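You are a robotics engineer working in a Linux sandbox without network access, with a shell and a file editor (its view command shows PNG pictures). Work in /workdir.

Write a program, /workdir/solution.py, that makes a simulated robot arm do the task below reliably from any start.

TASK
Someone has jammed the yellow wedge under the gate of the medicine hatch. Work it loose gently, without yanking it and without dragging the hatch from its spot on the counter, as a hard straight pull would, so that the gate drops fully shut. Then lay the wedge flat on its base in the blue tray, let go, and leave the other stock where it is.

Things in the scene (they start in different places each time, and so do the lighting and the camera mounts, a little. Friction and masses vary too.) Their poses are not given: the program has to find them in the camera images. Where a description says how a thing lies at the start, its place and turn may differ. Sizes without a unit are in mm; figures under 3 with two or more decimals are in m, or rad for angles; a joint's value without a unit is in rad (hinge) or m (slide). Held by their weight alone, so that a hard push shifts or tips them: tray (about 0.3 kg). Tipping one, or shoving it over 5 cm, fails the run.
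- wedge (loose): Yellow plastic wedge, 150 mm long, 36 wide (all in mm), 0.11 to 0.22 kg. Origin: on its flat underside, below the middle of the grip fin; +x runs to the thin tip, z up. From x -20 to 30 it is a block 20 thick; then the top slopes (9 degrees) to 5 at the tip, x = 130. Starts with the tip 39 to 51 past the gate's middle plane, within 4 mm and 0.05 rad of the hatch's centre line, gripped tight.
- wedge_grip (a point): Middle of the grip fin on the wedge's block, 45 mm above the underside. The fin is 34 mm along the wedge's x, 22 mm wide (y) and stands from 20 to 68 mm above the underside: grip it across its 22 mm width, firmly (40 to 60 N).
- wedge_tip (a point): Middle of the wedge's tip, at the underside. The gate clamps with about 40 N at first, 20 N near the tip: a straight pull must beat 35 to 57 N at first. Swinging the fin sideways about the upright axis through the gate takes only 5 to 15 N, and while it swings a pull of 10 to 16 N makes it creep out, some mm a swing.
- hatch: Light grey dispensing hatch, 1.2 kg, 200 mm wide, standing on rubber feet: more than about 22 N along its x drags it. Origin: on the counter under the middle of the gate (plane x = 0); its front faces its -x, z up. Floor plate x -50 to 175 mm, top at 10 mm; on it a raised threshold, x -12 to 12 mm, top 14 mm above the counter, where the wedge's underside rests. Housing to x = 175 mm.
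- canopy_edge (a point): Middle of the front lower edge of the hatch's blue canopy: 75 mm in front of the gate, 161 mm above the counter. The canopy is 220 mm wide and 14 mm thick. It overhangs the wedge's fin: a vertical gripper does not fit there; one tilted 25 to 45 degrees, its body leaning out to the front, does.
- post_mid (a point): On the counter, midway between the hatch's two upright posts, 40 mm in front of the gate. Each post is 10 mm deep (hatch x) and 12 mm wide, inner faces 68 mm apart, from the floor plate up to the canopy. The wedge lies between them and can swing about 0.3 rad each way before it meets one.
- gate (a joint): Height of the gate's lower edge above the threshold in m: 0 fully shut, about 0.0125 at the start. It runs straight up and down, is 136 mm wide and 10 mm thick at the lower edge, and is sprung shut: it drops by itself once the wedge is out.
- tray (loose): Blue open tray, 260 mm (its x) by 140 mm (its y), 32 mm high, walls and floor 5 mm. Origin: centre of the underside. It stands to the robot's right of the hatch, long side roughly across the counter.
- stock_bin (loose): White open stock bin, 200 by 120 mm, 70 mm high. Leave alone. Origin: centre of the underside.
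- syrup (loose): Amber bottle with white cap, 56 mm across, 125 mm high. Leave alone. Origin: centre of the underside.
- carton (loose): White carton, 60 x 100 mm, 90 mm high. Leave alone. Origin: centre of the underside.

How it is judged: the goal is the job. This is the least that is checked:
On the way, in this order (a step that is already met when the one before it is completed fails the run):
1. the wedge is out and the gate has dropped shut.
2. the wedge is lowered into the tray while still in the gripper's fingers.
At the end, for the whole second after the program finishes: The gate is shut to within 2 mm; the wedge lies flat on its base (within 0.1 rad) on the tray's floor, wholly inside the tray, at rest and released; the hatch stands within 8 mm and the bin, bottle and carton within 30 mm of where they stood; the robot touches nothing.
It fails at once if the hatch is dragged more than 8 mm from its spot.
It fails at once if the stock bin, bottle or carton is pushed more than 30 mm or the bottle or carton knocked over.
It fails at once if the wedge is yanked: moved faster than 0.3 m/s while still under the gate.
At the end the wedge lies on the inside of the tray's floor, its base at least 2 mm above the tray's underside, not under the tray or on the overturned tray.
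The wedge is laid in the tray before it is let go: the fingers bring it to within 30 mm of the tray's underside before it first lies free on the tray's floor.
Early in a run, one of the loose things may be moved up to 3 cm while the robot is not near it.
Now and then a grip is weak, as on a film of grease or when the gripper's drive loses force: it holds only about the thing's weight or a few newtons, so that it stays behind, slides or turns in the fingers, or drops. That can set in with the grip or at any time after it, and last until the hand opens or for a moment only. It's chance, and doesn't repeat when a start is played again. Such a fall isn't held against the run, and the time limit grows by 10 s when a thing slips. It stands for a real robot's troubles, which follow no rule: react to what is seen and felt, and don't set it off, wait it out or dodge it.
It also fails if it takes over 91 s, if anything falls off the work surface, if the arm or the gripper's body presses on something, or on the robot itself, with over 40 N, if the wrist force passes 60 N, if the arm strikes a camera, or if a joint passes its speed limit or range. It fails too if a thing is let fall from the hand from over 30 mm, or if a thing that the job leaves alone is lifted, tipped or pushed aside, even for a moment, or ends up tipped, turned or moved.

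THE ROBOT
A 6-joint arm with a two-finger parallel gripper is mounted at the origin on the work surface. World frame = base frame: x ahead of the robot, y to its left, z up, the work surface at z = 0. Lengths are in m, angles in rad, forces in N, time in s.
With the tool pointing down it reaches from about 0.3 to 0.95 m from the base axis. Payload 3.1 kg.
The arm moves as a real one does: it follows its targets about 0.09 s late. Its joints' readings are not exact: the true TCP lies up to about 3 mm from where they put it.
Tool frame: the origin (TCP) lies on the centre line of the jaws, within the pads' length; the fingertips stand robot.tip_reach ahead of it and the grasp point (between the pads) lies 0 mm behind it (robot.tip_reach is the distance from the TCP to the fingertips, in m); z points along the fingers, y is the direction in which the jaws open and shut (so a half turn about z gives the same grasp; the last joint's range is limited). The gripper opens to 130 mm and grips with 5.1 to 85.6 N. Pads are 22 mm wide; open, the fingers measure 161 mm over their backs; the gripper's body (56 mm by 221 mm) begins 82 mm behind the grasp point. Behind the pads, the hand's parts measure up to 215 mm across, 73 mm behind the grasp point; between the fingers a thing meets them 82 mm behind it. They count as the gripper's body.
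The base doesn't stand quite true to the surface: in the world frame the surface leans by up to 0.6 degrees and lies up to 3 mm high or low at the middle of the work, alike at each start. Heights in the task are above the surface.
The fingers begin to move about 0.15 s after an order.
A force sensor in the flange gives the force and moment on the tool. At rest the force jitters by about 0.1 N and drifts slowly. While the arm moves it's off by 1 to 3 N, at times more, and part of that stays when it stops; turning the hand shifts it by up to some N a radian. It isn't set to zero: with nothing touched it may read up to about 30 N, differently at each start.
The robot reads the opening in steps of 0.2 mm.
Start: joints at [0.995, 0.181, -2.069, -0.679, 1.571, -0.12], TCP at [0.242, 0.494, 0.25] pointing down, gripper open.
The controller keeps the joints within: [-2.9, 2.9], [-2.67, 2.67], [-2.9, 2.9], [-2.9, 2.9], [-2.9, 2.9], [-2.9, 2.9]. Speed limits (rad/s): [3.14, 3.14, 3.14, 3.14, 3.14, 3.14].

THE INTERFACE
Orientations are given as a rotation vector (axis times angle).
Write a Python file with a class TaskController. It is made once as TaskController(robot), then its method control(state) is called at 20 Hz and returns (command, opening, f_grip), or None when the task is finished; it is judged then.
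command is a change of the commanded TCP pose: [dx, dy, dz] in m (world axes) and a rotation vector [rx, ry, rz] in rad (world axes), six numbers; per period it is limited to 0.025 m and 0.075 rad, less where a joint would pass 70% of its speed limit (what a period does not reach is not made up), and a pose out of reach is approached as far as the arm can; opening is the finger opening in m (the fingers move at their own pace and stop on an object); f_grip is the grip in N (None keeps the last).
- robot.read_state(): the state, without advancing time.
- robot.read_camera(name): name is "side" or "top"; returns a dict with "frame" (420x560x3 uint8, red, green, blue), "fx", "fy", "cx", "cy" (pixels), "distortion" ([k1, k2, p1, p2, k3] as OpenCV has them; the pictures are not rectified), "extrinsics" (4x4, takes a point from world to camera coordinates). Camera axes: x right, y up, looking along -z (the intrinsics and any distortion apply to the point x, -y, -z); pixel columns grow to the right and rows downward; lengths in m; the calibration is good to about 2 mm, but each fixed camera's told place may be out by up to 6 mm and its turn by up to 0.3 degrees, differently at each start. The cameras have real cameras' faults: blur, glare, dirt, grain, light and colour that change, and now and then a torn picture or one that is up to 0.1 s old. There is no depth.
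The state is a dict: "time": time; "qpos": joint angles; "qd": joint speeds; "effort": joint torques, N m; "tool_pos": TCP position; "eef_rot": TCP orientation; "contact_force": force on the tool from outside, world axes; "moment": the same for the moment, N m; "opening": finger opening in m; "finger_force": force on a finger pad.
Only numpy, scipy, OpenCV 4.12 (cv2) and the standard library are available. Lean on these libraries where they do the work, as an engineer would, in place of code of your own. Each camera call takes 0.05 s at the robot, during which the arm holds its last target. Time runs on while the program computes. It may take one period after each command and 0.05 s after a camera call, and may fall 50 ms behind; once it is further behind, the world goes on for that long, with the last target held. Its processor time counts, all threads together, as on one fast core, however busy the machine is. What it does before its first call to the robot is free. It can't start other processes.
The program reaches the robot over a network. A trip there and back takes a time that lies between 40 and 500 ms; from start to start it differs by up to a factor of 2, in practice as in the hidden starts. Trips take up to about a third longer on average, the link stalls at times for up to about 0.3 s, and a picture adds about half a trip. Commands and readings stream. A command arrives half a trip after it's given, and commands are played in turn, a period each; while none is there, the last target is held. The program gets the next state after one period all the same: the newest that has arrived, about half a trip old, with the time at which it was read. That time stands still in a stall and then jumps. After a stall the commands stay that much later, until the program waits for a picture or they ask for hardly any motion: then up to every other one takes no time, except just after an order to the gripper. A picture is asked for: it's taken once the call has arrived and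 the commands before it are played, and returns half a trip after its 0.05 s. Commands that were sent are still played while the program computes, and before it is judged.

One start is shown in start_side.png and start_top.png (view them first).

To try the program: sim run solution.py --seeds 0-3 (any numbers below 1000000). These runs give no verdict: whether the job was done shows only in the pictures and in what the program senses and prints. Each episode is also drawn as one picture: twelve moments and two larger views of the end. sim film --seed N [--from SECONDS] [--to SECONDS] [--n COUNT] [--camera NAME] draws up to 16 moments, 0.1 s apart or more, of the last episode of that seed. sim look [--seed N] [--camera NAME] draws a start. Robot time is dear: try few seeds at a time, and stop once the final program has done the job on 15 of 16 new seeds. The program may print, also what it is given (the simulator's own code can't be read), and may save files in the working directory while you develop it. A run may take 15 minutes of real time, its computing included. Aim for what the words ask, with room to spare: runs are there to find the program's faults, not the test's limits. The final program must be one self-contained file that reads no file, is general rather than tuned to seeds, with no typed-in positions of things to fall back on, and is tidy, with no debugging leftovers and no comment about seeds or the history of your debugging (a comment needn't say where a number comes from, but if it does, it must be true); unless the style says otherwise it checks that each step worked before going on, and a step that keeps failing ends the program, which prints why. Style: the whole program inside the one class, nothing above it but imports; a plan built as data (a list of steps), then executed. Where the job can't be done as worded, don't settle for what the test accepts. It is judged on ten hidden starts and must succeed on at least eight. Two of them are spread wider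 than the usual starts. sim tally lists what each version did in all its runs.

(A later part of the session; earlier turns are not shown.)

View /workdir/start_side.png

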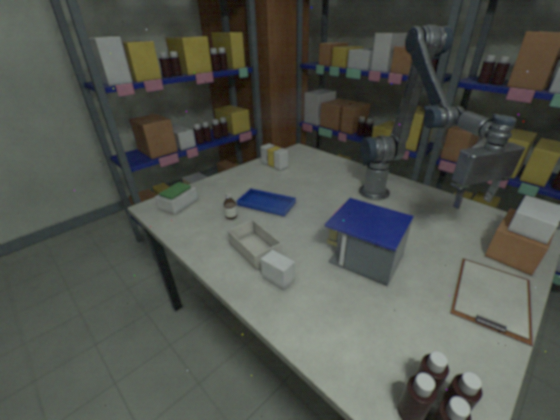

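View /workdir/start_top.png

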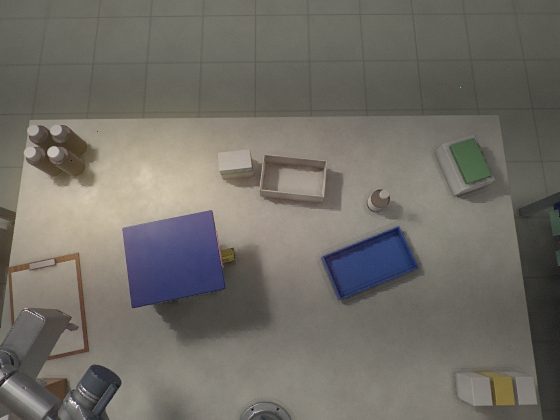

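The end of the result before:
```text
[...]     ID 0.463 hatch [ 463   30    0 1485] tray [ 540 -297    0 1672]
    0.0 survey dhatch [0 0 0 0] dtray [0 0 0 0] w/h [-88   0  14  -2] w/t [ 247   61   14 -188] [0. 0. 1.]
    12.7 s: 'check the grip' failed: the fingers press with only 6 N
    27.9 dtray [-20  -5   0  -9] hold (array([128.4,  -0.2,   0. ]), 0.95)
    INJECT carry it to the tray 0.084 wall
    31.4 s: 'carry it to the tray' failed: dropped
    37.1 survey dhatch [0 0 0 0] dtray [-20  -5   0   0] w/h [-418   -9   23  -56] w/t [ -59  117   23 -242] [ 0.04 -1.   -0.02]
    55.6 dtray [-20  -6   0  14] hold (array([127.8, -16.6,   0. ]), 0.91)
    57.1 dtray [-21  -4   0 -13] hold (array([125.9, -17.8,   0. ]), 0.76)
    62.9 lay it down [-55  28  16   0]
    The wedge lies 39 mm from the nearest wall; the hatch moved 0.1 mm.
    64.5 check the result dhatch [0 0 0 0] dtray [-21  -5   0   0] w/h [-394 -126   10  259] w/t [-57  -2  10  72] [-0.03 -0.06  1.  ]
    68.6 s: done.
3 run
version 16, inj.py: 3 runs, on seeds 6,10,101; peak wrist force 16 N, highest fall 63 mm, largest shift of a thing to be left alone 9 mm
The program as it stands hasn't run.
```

```bash
cd /workdir; sed -n 18,345p solution.py; awk 'length>120' solution.py; for c in $(grep -oP '^    \K[A-Z_]+(?= =)' solution.py); do [ $(grep -c "self.$c\b" solution.py) = 0 ] && echo unused $c; done; true
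```

```text
    DT = 0.05
    TRIES = 4
    LAST_LOOK_BY = 82.0  # s; later than this, a last look would overrun the time limit

    # Shapes in their own frames, as (x, y, z) ranges; PROFILE is the wedge's body in x and z.
    CANOPY = ((-0.075, 0.175), (-0.110, 0.110), (0.161, 0.175))
    HOUSING = ((-0.012, 0.175), (-0.100, 0.100), (0.0, 0.161))
    TRAY = ((-0.130, 0.130), (-0.070, 0.070), (0.0, 0.032))
    TRAY_FLOOR = ((-0.125, 0.125), (-0.065, 0.065), (0.0, 0.005))
    HAND_BODY = ((-0.028, 0.028), (-0.111, 0.111), (-0.200, -0.073))
    FINGERS = ((-0.011, 0.011), (-0.027, 0.027), (-0.073, 0.011))
    FIN = ((-0.017, 0.017), (-0.011, 0.011), (0.020, 0.068))
    PROFILE = ((-0.020, 0.0), (-0.020, 0.020), (0.030, 0.020), (0.130, 0.005), (0.130, 0.0))
    THRESHOLD_TOP = 0.014
    WEDGE_WIDTH = 0.036
    TIP = 0.130
    JAMMED_DEPTH = 0.045  # of the tip past the gate, give or take 6 mm
    WEDGE_MIDDLE = 0.055
    TOPPLED_ROLL = 1.6
    GRIP_POINT = (-0.001, 0.0, 0.046)

    # Gripped this high and this upright, the hand's body passes between the canopy and the bottle's cap.
    JAMMED_GRIP_POINT = (-0.004, 0.0, 0.059)
    TILT_AT_HATCH = 0.48

    TILT_IN_THE_OPEN = 0.25
    TILT_IF_TOPPLED = 0.6
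    TWIST_LIMIT = 2.6
    OPEN = 0.062
    GRIP = 55.0
    LIGHT_GRIP = 10.0
    PULL = 11.0
    PRESS = 2.0  # downwards, to keep the hatch on its feet
    SWING = 0.135
    SWING_CENTRE = 0.06  # turns the wedge's tail towards the base, away from the stock
    SWING_PERIOD = 1.8
    CREEP_SPEED = 0.008
    YIELD_RATE = 0.0008  # m/s of giving way for each newton
    TRAVEL_HEIGHT = 0.26
    CARRY_HEIGHT = 0.105  # of the wedge's underside: above the bin and the carton

    def __init__(self, robot):
        self.robot = robot
        self.canopy_shape = [self.box(self.CANOPY)]
        self.hatch_shape = [self.box(self.CANOPY), self.box(self.HOUSING)]
        self.tray_shape = [self.box(self.TRAY)]
        self.hand_shape = [self.box(self.HAND_BODY), self.box(self.FINGERS)]
        sides = (-self.WEDGE_WIDTH / 2, self.WEDGE_WIDTH / 2)
        self.wedge_shape = [np.array([(x, y, z) for x, z in self.PROFILE for y in sides]), self.box(self.FIN)]
        self.plan = [
            # name, action, the step to go back to if it fails
            ("stand back", self.stand_back, "stand back"),
            ("survey", self.survey, "survey"),
            ("reach for the fin", self.reach_fin, "stand back"),
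            ("close the fingers", self.close_fingers, "stand back"),
            ("check the grip", self.check_grip, "close the fingers"),
            ("work the wedge loose", self.work_loose, "stand back"),
            ("lift it clear", self.lift_clear, "stand back"),
            ("check the hold and the tray", self.check_hold, "stand back"),
            ("carry it to the tray", self.carry, "stand back"),
            ("check the hold and the tray again", self.check_hold, "stand back"),
            ("line it up with the tray", self.carry, "stand back"),
            ("lay it down", self.lay_down, "stand back"),
            ("let go", self.let_go, "let go"),
            ("check the result", self.check_result, "survey"),
        ]
        self.run = self.execute()
        self.state = self.home = self.target = self.sent = self.zero = None
        self.hatch = self.hatch_spot = self.tray = self.wedge = self.last_held = None
        self.hold = None  # the hand's pose in the wedge's frame, while it grips
        self.gripped_width = None
        self.aloft = False
        self.opening, self.grip = self.OPEN, self.LIGHT_GRIP

    def control(self, state):
        self.state = state
        if self.home is None:
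            self.sent, self.zero = self.measured(), state["contact_force"].copy()
            self.home = self.aim(self.sent)
            self.target = self.home.copy()
        if next(self.run, "finished") == "finished":
            return None
        wanted = self.hand(self.target)
        shift = wanted[:3, 3] - self.sent[:3, 3]
        turn = Rotation.from_matrix(wanted[:3, :3] @ self.sent[:3, :3].T).as_rotvec()
        excess = max(1.0, np.linalg.norm(shift) / 0.024, np.linalg.norm(turn) / 0.07)
        shift, turn = shift / excess, turn / excess
        self.sent[:3, 3] += shift
        self.sent[:3, :3] = Rotation.from_rotvec(turn).as_matrix() @ self.sent[:3, :3]
        return np.r_[shift, turn], self.opening, self.grip

    def execute(self):
        names = [name for name, _, _ in self.plan]
        failures = dict.fromkeys(names, 0)
        index = 0
        while index < len(self.plan):
            name, action, fallback = self.plan[index]
            try:
                yield from action()
                index += 1
            except RuntimeError as reason:
                failures[name] += 1
                print(f"{self.state['time']:.1f} s: '{name}' failed: {reason}")
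                if failures[name] >= self.TRIES:
                    print(f"Giving up: '{name}' failed {self.TRIES} times.")
                    return
                index = names.index(fallback)
        print(f"{self.state['time']:.1f} s: done.")

    @staticmethod
    def require(condition, reason):
        if not condition:
            raise RuntimeError(reason)

    # ------------------------------------------------------------------- steps

    def let_go(self):
        """Sets down what is held, opens the fingers and draws them clear."""
        if self.aloft and self.holding():
            yield from self.set_down()
        if self.hold is not None:
            self.last_held = self.held_wedge()
        self.hold, self.aloft = None, False
        self.opening = self.OPEN
        yield from self.wait(0.7)
        self.require(self.state["opening"] > self.OPEN - 0.01, "the fingers did not open")
        if self.target[2] < self.TRAVEL_HEIGHT - 0.1:
            yield from self.move(self.backed_off(self.target), 0.12)

    def stand_back(self):
        if not np.allclose(self.target, self.home):
            yield from self.come_to_rest()
            yield from self.let_go()
            yield from self.clear_view()

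    def survey(self):
        yield
        top, side = self.picture("top"), self.picture("side")
        self.find_hatch(top)
        self.find_tray(top)
        self.find_wedge(top, side)

    def reach_fin(self):
        if self.wedge[2, 2] > 0.7:
            tilt = self.TILT_AT_HATCH if self.at_hatch(self.wedge) else self.TILT_IN_THE_OPEN
            jammed = self.at_hatch(self.wedge) and self.tip_depth(self.wedge) > 0
            hold = self.pose(*(self.JAMMED_GRIP_POINT if jammed else self.GRIP_POINT), pitch=np.pi - tilt)
            hand, width = self.wedge @ hold, np.ptp(self.FIN[1])
        else:
            # A toppled wedge is taken by the fin's two ends. Leaning the hand over as far
            # the other way brings it near enough to upright to settle on its base.
            up = np.sign(self.wedge[2, 1])
            point = np.add(self.GRIP_POINT, [0.0, 0.004 * up, 0.004])
            hold = self.pose(*point, yaw=-up * np.pi / 2, pitch=np.pi - self.TILT_IF_TOPPLED)
            hand = self.wedge @ hold @ self.pose(pitch=2 * self.TILT_IF_TOPPLED - self.TOPPLED_ROLL)
            width = np.ptp(self.FIN[0])
        if abs(self.twist(self.aim(hand))) > self.TWIST_LIMIT:
            hand, hold = hand @ self.pose(yaw=np.pi), hold @ self.pose(yaw=np.pi)
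        grasp = self.aim(hand)
        ready = self.backed_off(grasp)
        self.opening, self.grip = self.OPEN, self.LIGHT_GRIP
        yield from self.move(self.at_height(ready, self.TRAVEL_HEIGHT), 0.45)
        yield from self.settle()
        yield from self.move(ready, 0.25, max_force=20.0)
        yield from self.settle()
        yield from self.move(grasp, 0.035, max_force=8.0, slack=0.01)
        yield from self.settle()
        self.hold, self.gripped_width = hold, width

    def close_fingers(self):
        """The hand gives way along the jaws, so that they centre on the fin instead of shoving it."""
        if self.opening < self.OPEN:
            self.opening = self.OPEN
            yield from self.wait(0.7)
        jaw = self.hand(self.target)[:3, 1]
        for tick in range(56):
            self.opening = max(self.opening - 0.0016, 0.0)
            self.grip = self.GRIP if tick >= 44 else self.LIGHT_GRIP
            self.target[:3] += jaw * (self.force() @ jaw) * self.YIELD_RATE * self.DT
            yield
        gap = self.state["opening"]
        self.require(abs(gap - self.gripped_width) < 0.005, f"the fingers closed to {gap * 1000:.0f} mm")

    def check_grip(self):
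        """Fails unless the pads come to press with about the ordered force."""
        for _ in range(10):
            if self.state["finger_force"] > 0.85 * self.GRIP:
                return
            yield
        raise RuntimeError(f"the fingers press with only {self.state['finger_force']:.0f} N")

    def work_loose(self):
        """Swings the wedge about the gate under a light pull until its tip is out."""
        start = self.relative(self.hatch, self.wedge)
        if not self.at_hatch(self.wedge) or self.tip_depth(self.wedge) < -0.02:
            return
        reach = -start[0, 3] / start[0, 0]
        pivot = self.held_wedge() @ self.pose(x=reach, yaw=-self.heading(start))
        bias, amplitude, phase, pull = self.heading(start), 0.0, 0.0, 0.0
        centre = self.SWING_CENTRE * np.sign(self.hatch[:2, 1] @ self.hatch[:2, 3])
        give = np.zeros(3)
        for _ in range(round(30.0 / self.DT)):
            self.require_hold()
            depth = self.TIP - reach + give[0]
            angle = bias + amplitude * np.sin(phase)
            force = self.force() @ (pivot @ self.pose(yaw=angle))[:3, :3]
            self.require(np.linalg.norm(force) < 25.0, "the wedge is blocked")
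            pull += 0.3 * (force[0] - pull)
            stuck = depth > -0.003 or pull > 4.5
            if depth < -0.013 and not stuck and amplitude == 0.0:
                return
            # Near the hatch a full swing would bring the hand's body against the canopy.
            room = np.interp(depth, [0.036, 0.050], [1.0, 0.6])
            amplitude = np.clip(amplitude + (0.2 if stuck else -0.15) * self.DT, 0.0, room * self.SWING)
            bias += 0.04 * (room * centre - bias)
            phase += 2 * np.pi * self.DT / self.SWING_PERIOD
            speed = self.YIELD_RATE * np.array([force[0] - self.PULL, 0.3 * force[1], 0.4 * (force[2] - self.PRESS)])
            give += np.clip(speed, -self.CREEP_SPEED, 2 * self.CREEP_SPEED) * self.DT
            give[2] = max(give[2], -0.001)
            wedge = pivot @ self.pose(0.0, give[1], give[2], angle) @ self.pose(x=give[0] - reach)
            self.target = self.aim(wedge @ self.hold)
            yield
        raise RuntimeError("the wedge does not come out")

    def lift_clear(self):
        """Lifts the wedge, levels it and draws it out from the posts and the canopy."""
        self.aloft = True
        yield from self.check_grip()
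        if self.leans_sideways():
            # The hand's body lies along the wedge, and must be out from under the canopy to rise.
            x, y, _ = self.relative(self.hatch, self.hand(self.target))[:3, 3]
            overhang = x + self.HAND_BODY[1][1] + 0.03 - self.CANOPY[0][0]
            if overhang > 0 and abs(y) < 0.2:
                away = np.r_[-overhang * self.hatch[:2, 0], 0.008, 0.0, 0.0]
                yield from self.move(self.target + away, 0.06, max_force=14.0)
        wedge = self.held_wedge()
        level = clear = self.pose(*wedge[:2, 3], self.CARRY_HEIGHT, self.heading(wedge))
        if self.at_hatch(wedge):
            clear = level @ self.pose(x=self.CANOPY[0][0] - 0.02 - self.tip_depth(wedge))
            level = level @ self.pose(x=-0.010)
        raised = np.r_[self.aim(level @ self.hold)[:3], self.target[3:]]
        yield from self.move(raised, 0.08, max_force=14.0)
        yield from self.move(self.aim(clear @ self.hold), 0.10, turn_speed=0.8, max_force=14.0)
        yield from self.settle()

    def check_hold(self):
        """Looks whether the wedge has slid or turned in the fingers, and where the tray is now."""
        yield from self.wait(0.2)
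        top = self.picture("top")
        wedge = self.held_wedge()
        hiders = [(self.hatch_shape, self.hatch), (self.hand_shape, self.hand(self.target))]
        seen, overlap = self.fit([top], "yellow", self.wedge_shape,
                                 lambda p: wedge @ self.pose(p[0], p[1], 0.0, p[2]), np.zeros(3), hiders)
        tip = self.apply(self.relative(wedge, seen), [self.TIP, 0.0, 0.0])
        self.follow_tray(top, hiders + [(self.wedge_shape, seen)])
        yield from self.check_grip()
        self.require(overlap < 0.3 or abs(tip[0] - self.TIP) < 0.012, "the wedge has moved in the fingers")

    def carry(self):
        """Brings the wedge over the tray, off centre towards the base to keep the hand from the stock."""
        offset = 0.008 * -np.sign(self.tray[:2, 1] @ self.tray[:2, 3])
        spot = self.tray @ self.pose(y=offset, z=self.held_wedge()[2, 3])
        # A wedge that is not fully righted settles to one side of the fingers.
        aside = 0.02 * np.sign(self.hold[1, 2]) if self.leans_sideways() else 0.0
        options = [self.aim(spot @ self.pose(yaw=yaw) @ self.pose(-self.WEDGE_MIDDLE, aside) @ self.hold)
                   for yaw in (0.0, np.pi)]
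        goal = min(options, key=lambda t: (abs(self.twist(t)) > self.TWIST_LIMIT, abs(t[3] - self.target[3])))
        yield from self.move(goal, 0.2, turn_speed=0.8, max_force=14.0)

    def lay_down(self):
        yield from self.set_down()
        self.require_hold()
        self.require(self.held_wedge()[2, 3] < 0.04, "the wedge rests above the tray")

    def check_result(self):
        if self.state["time"] > self.LAST_LOOK_BY:
            print("The wedge was set down over the tray, but there is no time left to look at it.")
            return
        yield from self.clear_view()
        yield from self.survey()
        in_tray = self.relative(self.tray, self.wedge)
        corners = self.apply(in_tray, self.wedge_shape[0])
        self.require(self.inside(self.TRAY_FLOOR, corners).all(), "the wedge is not inside the tray")
        self.require(in_tray[2, 2] > 0.9, "the wedge does not lie on its base")
        margin = (np.transpose(self.TRAY_FLOOR[:2])[1] - np.abs(corners[:, :2])).min()
        shift = np.linalg.norm(self.hatch[:2, 3] - self.hatch_spot)
        print(f"The wedge lies {margin * 1000:.0f} mm from the nearest wall; the hatch moved {shift * 1000:.1f} mm.")

    # ------------------------------------------------------------------ motion

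    def wait(self, seconds):
        for _ in range(round(seconds / self.DT)):
            yield

    def clear_view(self):
        yield from self.move(self.at_height(self.target, self.TRAVEL_HEIGHT), 0.3)
        yield from self.move(self.home, 0.45)
        yield from self.wait(0.2)

    def come_to_rest(self):
        """Waits for the arm to stop and takes where it stands as its target."""
        yield from self.wait(0.25)
        for _ in range(20):
            if np.abs(self.state["qd"]).max() < 0.01:
                break
            yield
        self.sent = self.measured()
        self.target = self.aim(self.sent)

    def settle(self):
        """Makes up what the arm is short of its target, and zeroes the force."""
        goal = self.target.copy()
        yield from self.come_to_rest()
        if np.linalg.norm(goal[:3] - self.target[:3]) > 0.008:
            yield from self.move(goal, 0.1)
            yield from self.come_to_rest()
        self.require(np.linalg.norm(goal[:3] - self.target[:3]) < 0.02, "the arm did not reach its target")
        self.target, self.zero = goal, self.state["contact_force"].copy()
        yield from self.wait(0.15)

    def move(self, goal, speed, turn_speed=1.3, max_force=np.inf, slack=0.0):
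        """Eased straight move with the given peak speeds.

        It fails if the wedge is lost, or if the hand meets something further than slack from the goal."""
        start = self.target.copy()
        change = goal - start
        duration = 1.5 * max(np.linalg.norm(change[:3]) / speed, np.linalg.norm(change[3:]) / turn_speed, 0.2)
        for share in np.linspace(0, 1, int(duration / self.DT) + 2)[1:]:
```

```bash
cd /workdir; sim run solution.py --seeds 400-407 | grep -v 'drawn\|printed'; sim tally | tail -1; sim run solution.py --seeds 408-415 | grep -v 'drawn\|printed'; sim tally | tail -1; python3 - <<'E'
import glob,cv2,os,numpy as np
I=[]
for s in range(400,416):
    im=cv2.imread(max(glob.glob('pics/film_*_%d.png'%s),key=os.path.getmtime)); I.append(im[675+60:675+380,80:560])
cv2.imwrite('o.png',np.vstack([np.hstack(I[i:i+4]) for i in range(0,16,4)]))
E
```

View /workdir/o.png

```text
seed 400: ran (44.82 s, 1.23 s of it while the program computed)
  peaks (forces smoothed over 0.04 s; joint_speed as a share of its limit): {'wrist_N': 13.35, 'joint_speed': 0.35}
    The wedge lies 39 mm from the nearest wall; the hatch moved 0.0 mm.
    41.5 s: done.
seed 401: ran (43.5 s, 1.12 s of it while the program computed)
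  peaks (forces smoothed over 0.04 s; joint_speed as a share of its limit): {'wrist_N': 9.21, 'joint_speed': 0.35}
    The wedge lies 36 mm from the nearest wall; the hatch moved 0.0 mm.
    40.5 s: done.
seed 402: ran (41.56 s, 1.22 s of it while the program computed)
  peaks (forces smoothed over 0.04 s; joint_speed as a share of its limit): {'wrist_N': 10.41, 'joint_speed': 0.35}
    The wedge lies 29 mm from the nearest wall; the hatch moved 0.1 mm.
    38.5 s: done.
seed 403: ran (42.73 s, 1.14 s of it while the program computed)
  peaks (forces smoothed over 0.04 s; joint_speed as a share of its limit): {'wrist_N': 10.01, 'joint_speed': 0.33}
    The wedge lies 36 mm from the nearest wall; the hatch moved 0.0 mm.
    39.8 s: done.
seed 404: ran (42.28 s, 1.17 s of it while the program computed)
  peaks (forces smoothed over 0.04 s; joint_speed as a share of its limit): {'wrist_N': 7.9, 'joint_speed': 0.4}
    The wedge lies 33 mm from the nearest wall; the hatch moved 0.0 mm.
    39.1 s: done.
seed 405: ran (48.13 s, 1.02 s of it while the program computed)
  peaks (forces smoothed over 0.04 s; joint_speed as a share of its limit): {'wrist_N': 19.97, 'joint_speed': 0.41}
    12.2 s: 'check the grip' failed: the fingers press with only 20 N
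    The wedge lies 32 mm from the nearest wall; the hatch moved 0.1 mm.
    45.0 s: done.
seed 406: ran (44.78 s, 1.27 s of it while the program computed)
  peaks (forces smoothed over 0.04 s; joint_speed as a share of its limit): {'wrist_N': 14.16, 'joint_speed': 0.37}
    The wedge lies 35 mm from the nearest wall; the hatch moved 0.0 mm.
    41.2 s: done.
seed 407: ran (41.64 s, 0.82 s of it while the program computed)
  peaks (forces smoothed over 0.04 s; joint_speed as a share of its limit): {'wrist_N': 9.76, 'joint_speed': 0.4}
    The wedge lies 39 mm from the nearest wall; the hatch moved 0.0 mm.
    38.8 s: done.
8 run
version 17, solution.py as it stands: 8 runs, on seeds 400-407; peak wrist force 20 N, highest fall 0 mm, largest shift of a thing to be left alone 0 mm
seed 408: ran (42.79 s, 1.38 s of it while the program computed)
  peaks (forces smoothed over 0.04 s; joint_speed as a share of its limit): {'wrist_N': 11.13, 'joint_speed': 0.37}
    The wedge lies 34 mm from the nearest wall; the hatch moved 0.1 mm.
    39.5 s: done.
seed 409: ran (43.02 s, 1.13 s of it while the program computed)
  peaks (forces smoothed over 0.04 s; joint_speed as a share of its limit): {'wrist_N': 9.73, 'joint_speed': 0.36}
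    The wedge lies 30 mm from the nearest wall; the hatch moved 0.0 mm.
    39.4 s: done.
seed 410: ran (42.8 s, 1.07 s of it while the program computed)
  peaks (forces smoothed over 0.04 s; joint_speed as a share of its limit): {'wrist_N': 9.92, 'joint_speed': 0.31}
    The wedge lies 37 mm from the nearest wall; the hatch moved 0.0 mm.
    39.7 s: done.
seed 411: stopped at 91.01 s: out of time (91.01 s, 2.33 s of it while the program computed)
  peaks (forces smoothed over 0.04 s; joint_speed as a share of its limit): {'wrist_N': 13.45, 'joint_speed': 0.36}
    25.9 s: 'check the hold and the tray again' failed: the wedge has moved in the fingers
    54.8 s: 'check the hold and the tray' failed: the wedge has moved in the fingers
    84.5 s: 'check the hold and the tray again' failed: the wedge has moved in the fingers
seed 412: ran (44.49 s, 1.24 s of it while the program computed)
  peaks (forces smoothed over 0.04 s; joint_speed as a share of its limit): {'wrist_N': 12.98, 'joint_speed': 0.36}
    The wedge lies 35 mm from the nearest wall; the hatch moved 0.0 mm.
    41.1 s: done.
seed 413: ran (46.08 s, 1.46 s of it while the program computed)
  peaks (forces smoothed over 0.04 s; joint_speed as a share of its limit): {'wrist_N': 13.89, 'joint_speed': 0.4}
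    The wedge lies 40 mm from the nearest wall; the hatch moved 0.0 mm.
    42.4 s: done.
seed 414: ran (48.09 s, 1.28 s of it while the program computed)
  peaks (forces smoothed over 0.04 s; joint_speed as a share of its limit): {'wrist_N': 8.03, 'joint_speed': 0.37}
    12.6 s: 'check the grip' failed: the fingers press with only 37 N
    The wedge lies 40 mm from the nearest wall; the hatch moved 0.0 mm.
    44.6 s: done.
seed 415: ran (45.55 s, 1.06 s of it while the program computed)
  peaks (forces smoothed over 0.04 s; joint_speed as a share of its limit): {'wrist_N': 13.91, 'joint_speed': 0.44}
    The wedge lies 37 mm from the nearest wall; the hatch moved 0.0 mm.
    42.3 s: done.
8 run
version 17, solution.py as it stands: 16 runs, on seeds 400-415; peak wrist force 20 N, highest fall 0 mm, largest shift of a thing to be left alone 0 mm
```

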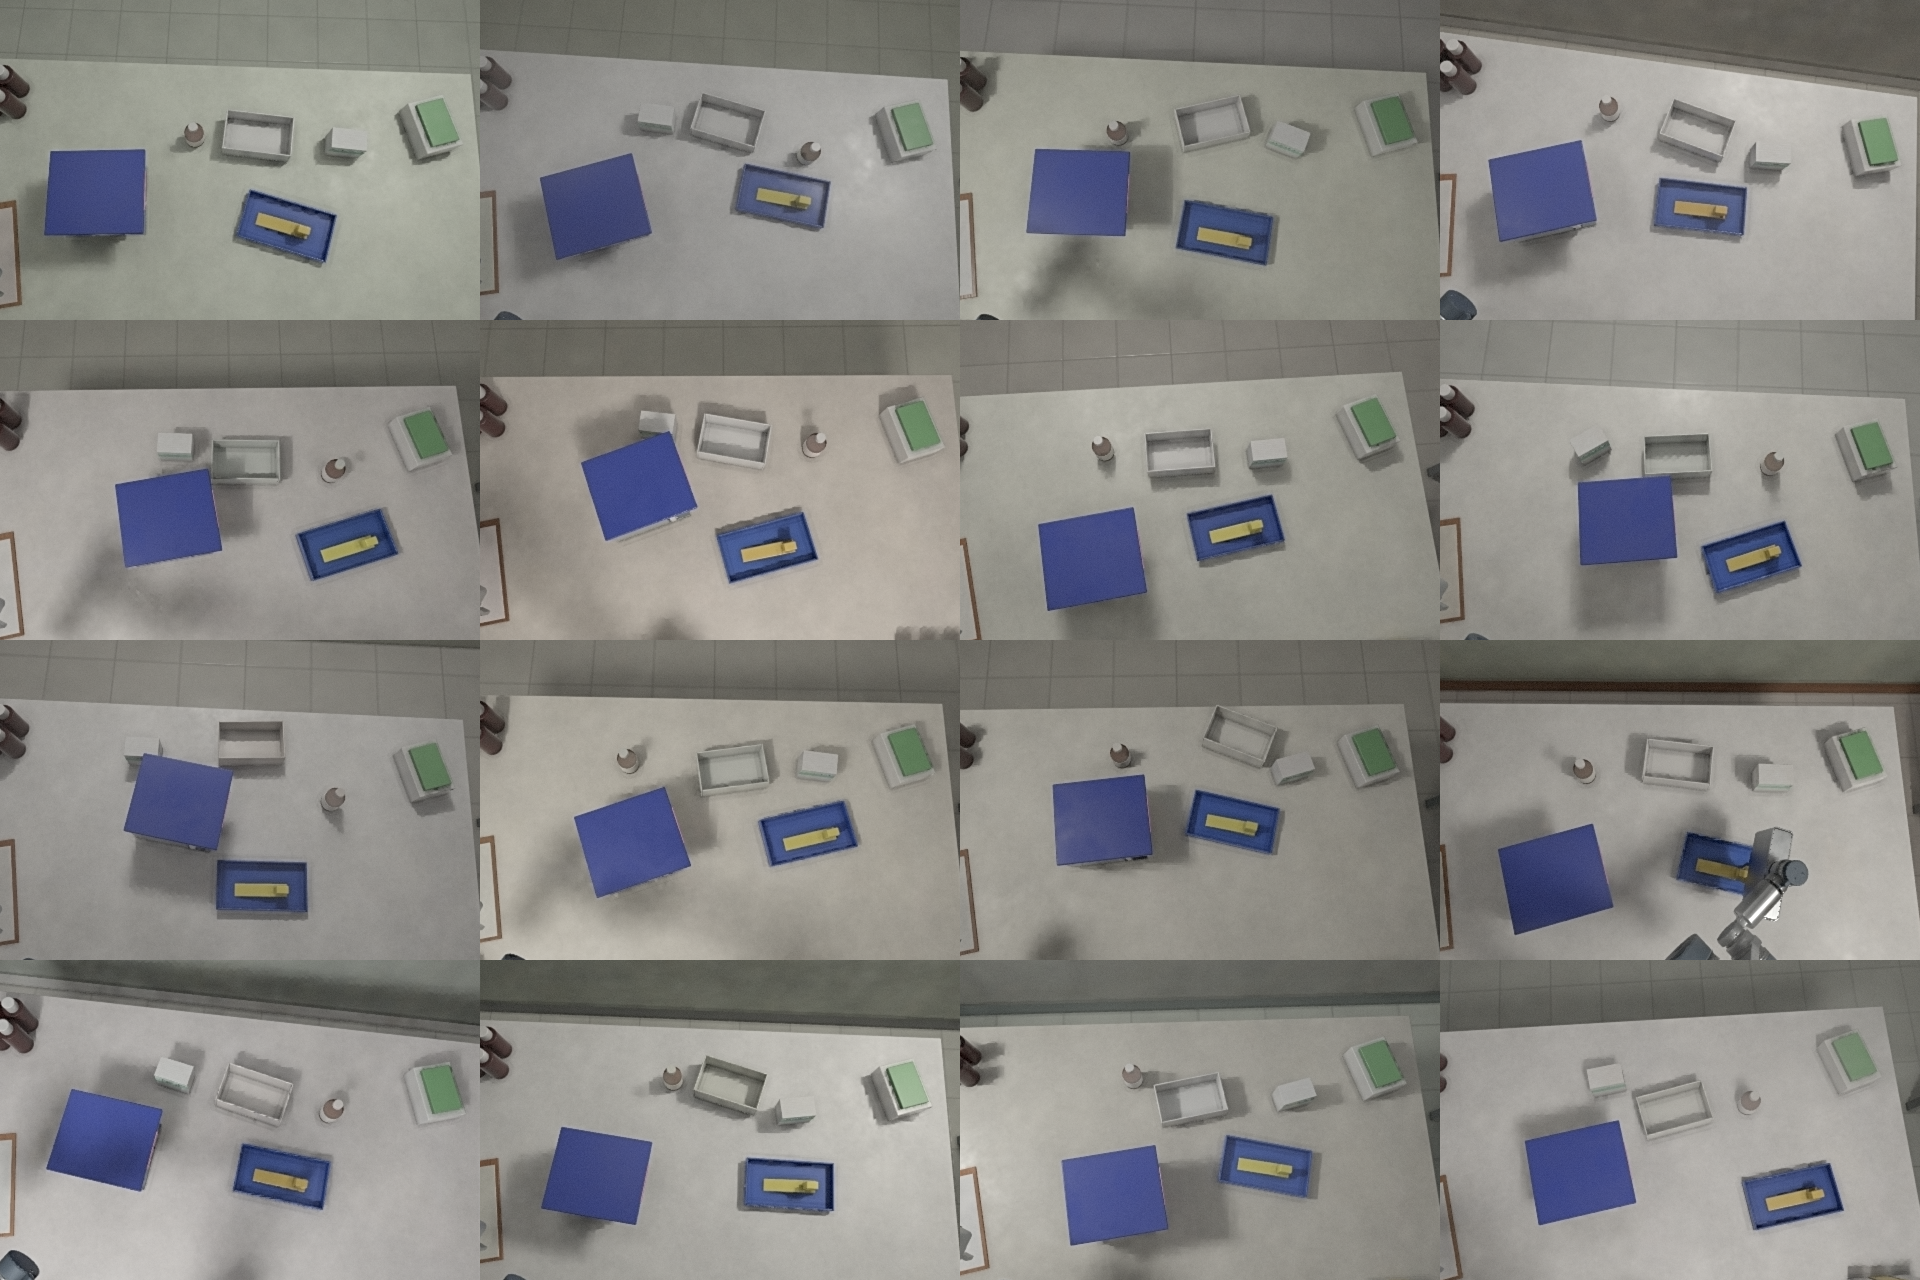

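```bash
cd /workdir; sim film --seed 411 --from 24 --to 34 --n 8 --camera side; sim film --seed 411 --from 25.5 --to 55 --n 2 --camera top; sim look --seed 411 --camera top; mkdir -p dev; mv data *.sh $(ls *.py | grep -v '^solution.py') m_*.png z?.png p?.png o.png dev/; rm -rf __pycache__; ls; sim tally | tail -1
```

```text
picture: /workdir/pics/part_6_411.png
picture: /workdir/pics/part_7_411.png
picture: /workdir/pics/look_50.png
dev
pics
solution.py
start_side.png
start_top.png
version 17, solution.py as it stands: 16 runs, on seeds 400-415; peak wrist force 20 N, highest fall 0 mm, largest shift of a thing to be left alone 0 mm
```

View /workdir/pics/part_6_411.png

View /workdir/pics/part_7_411.png

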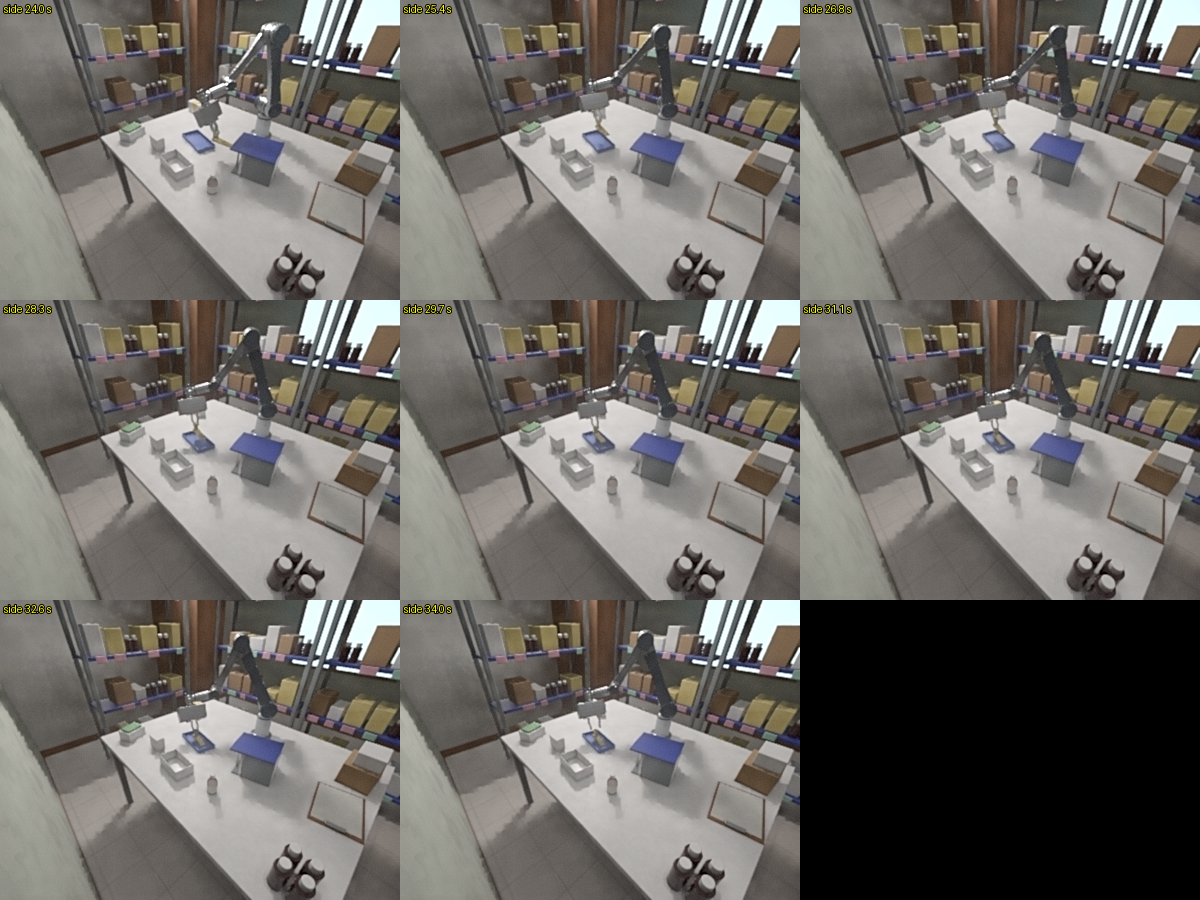

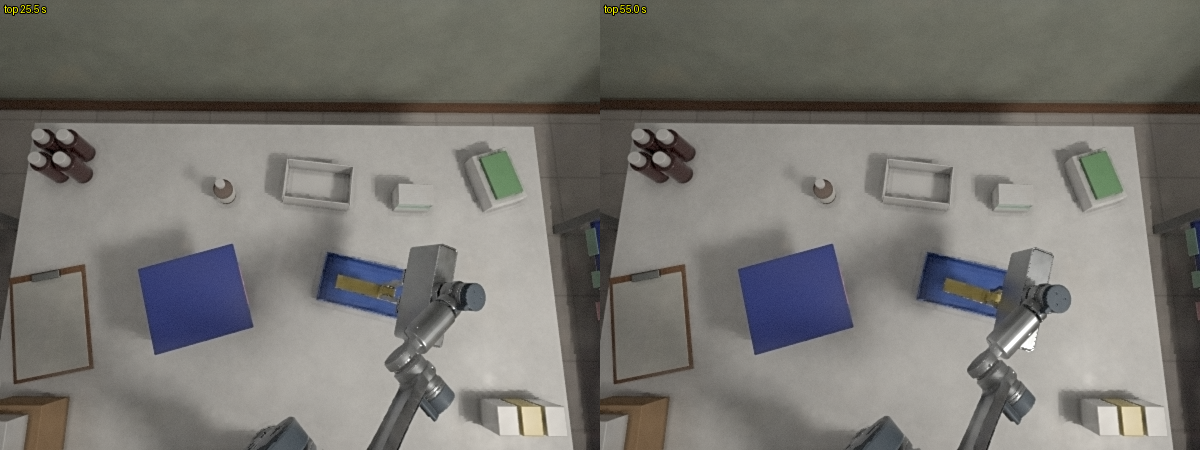

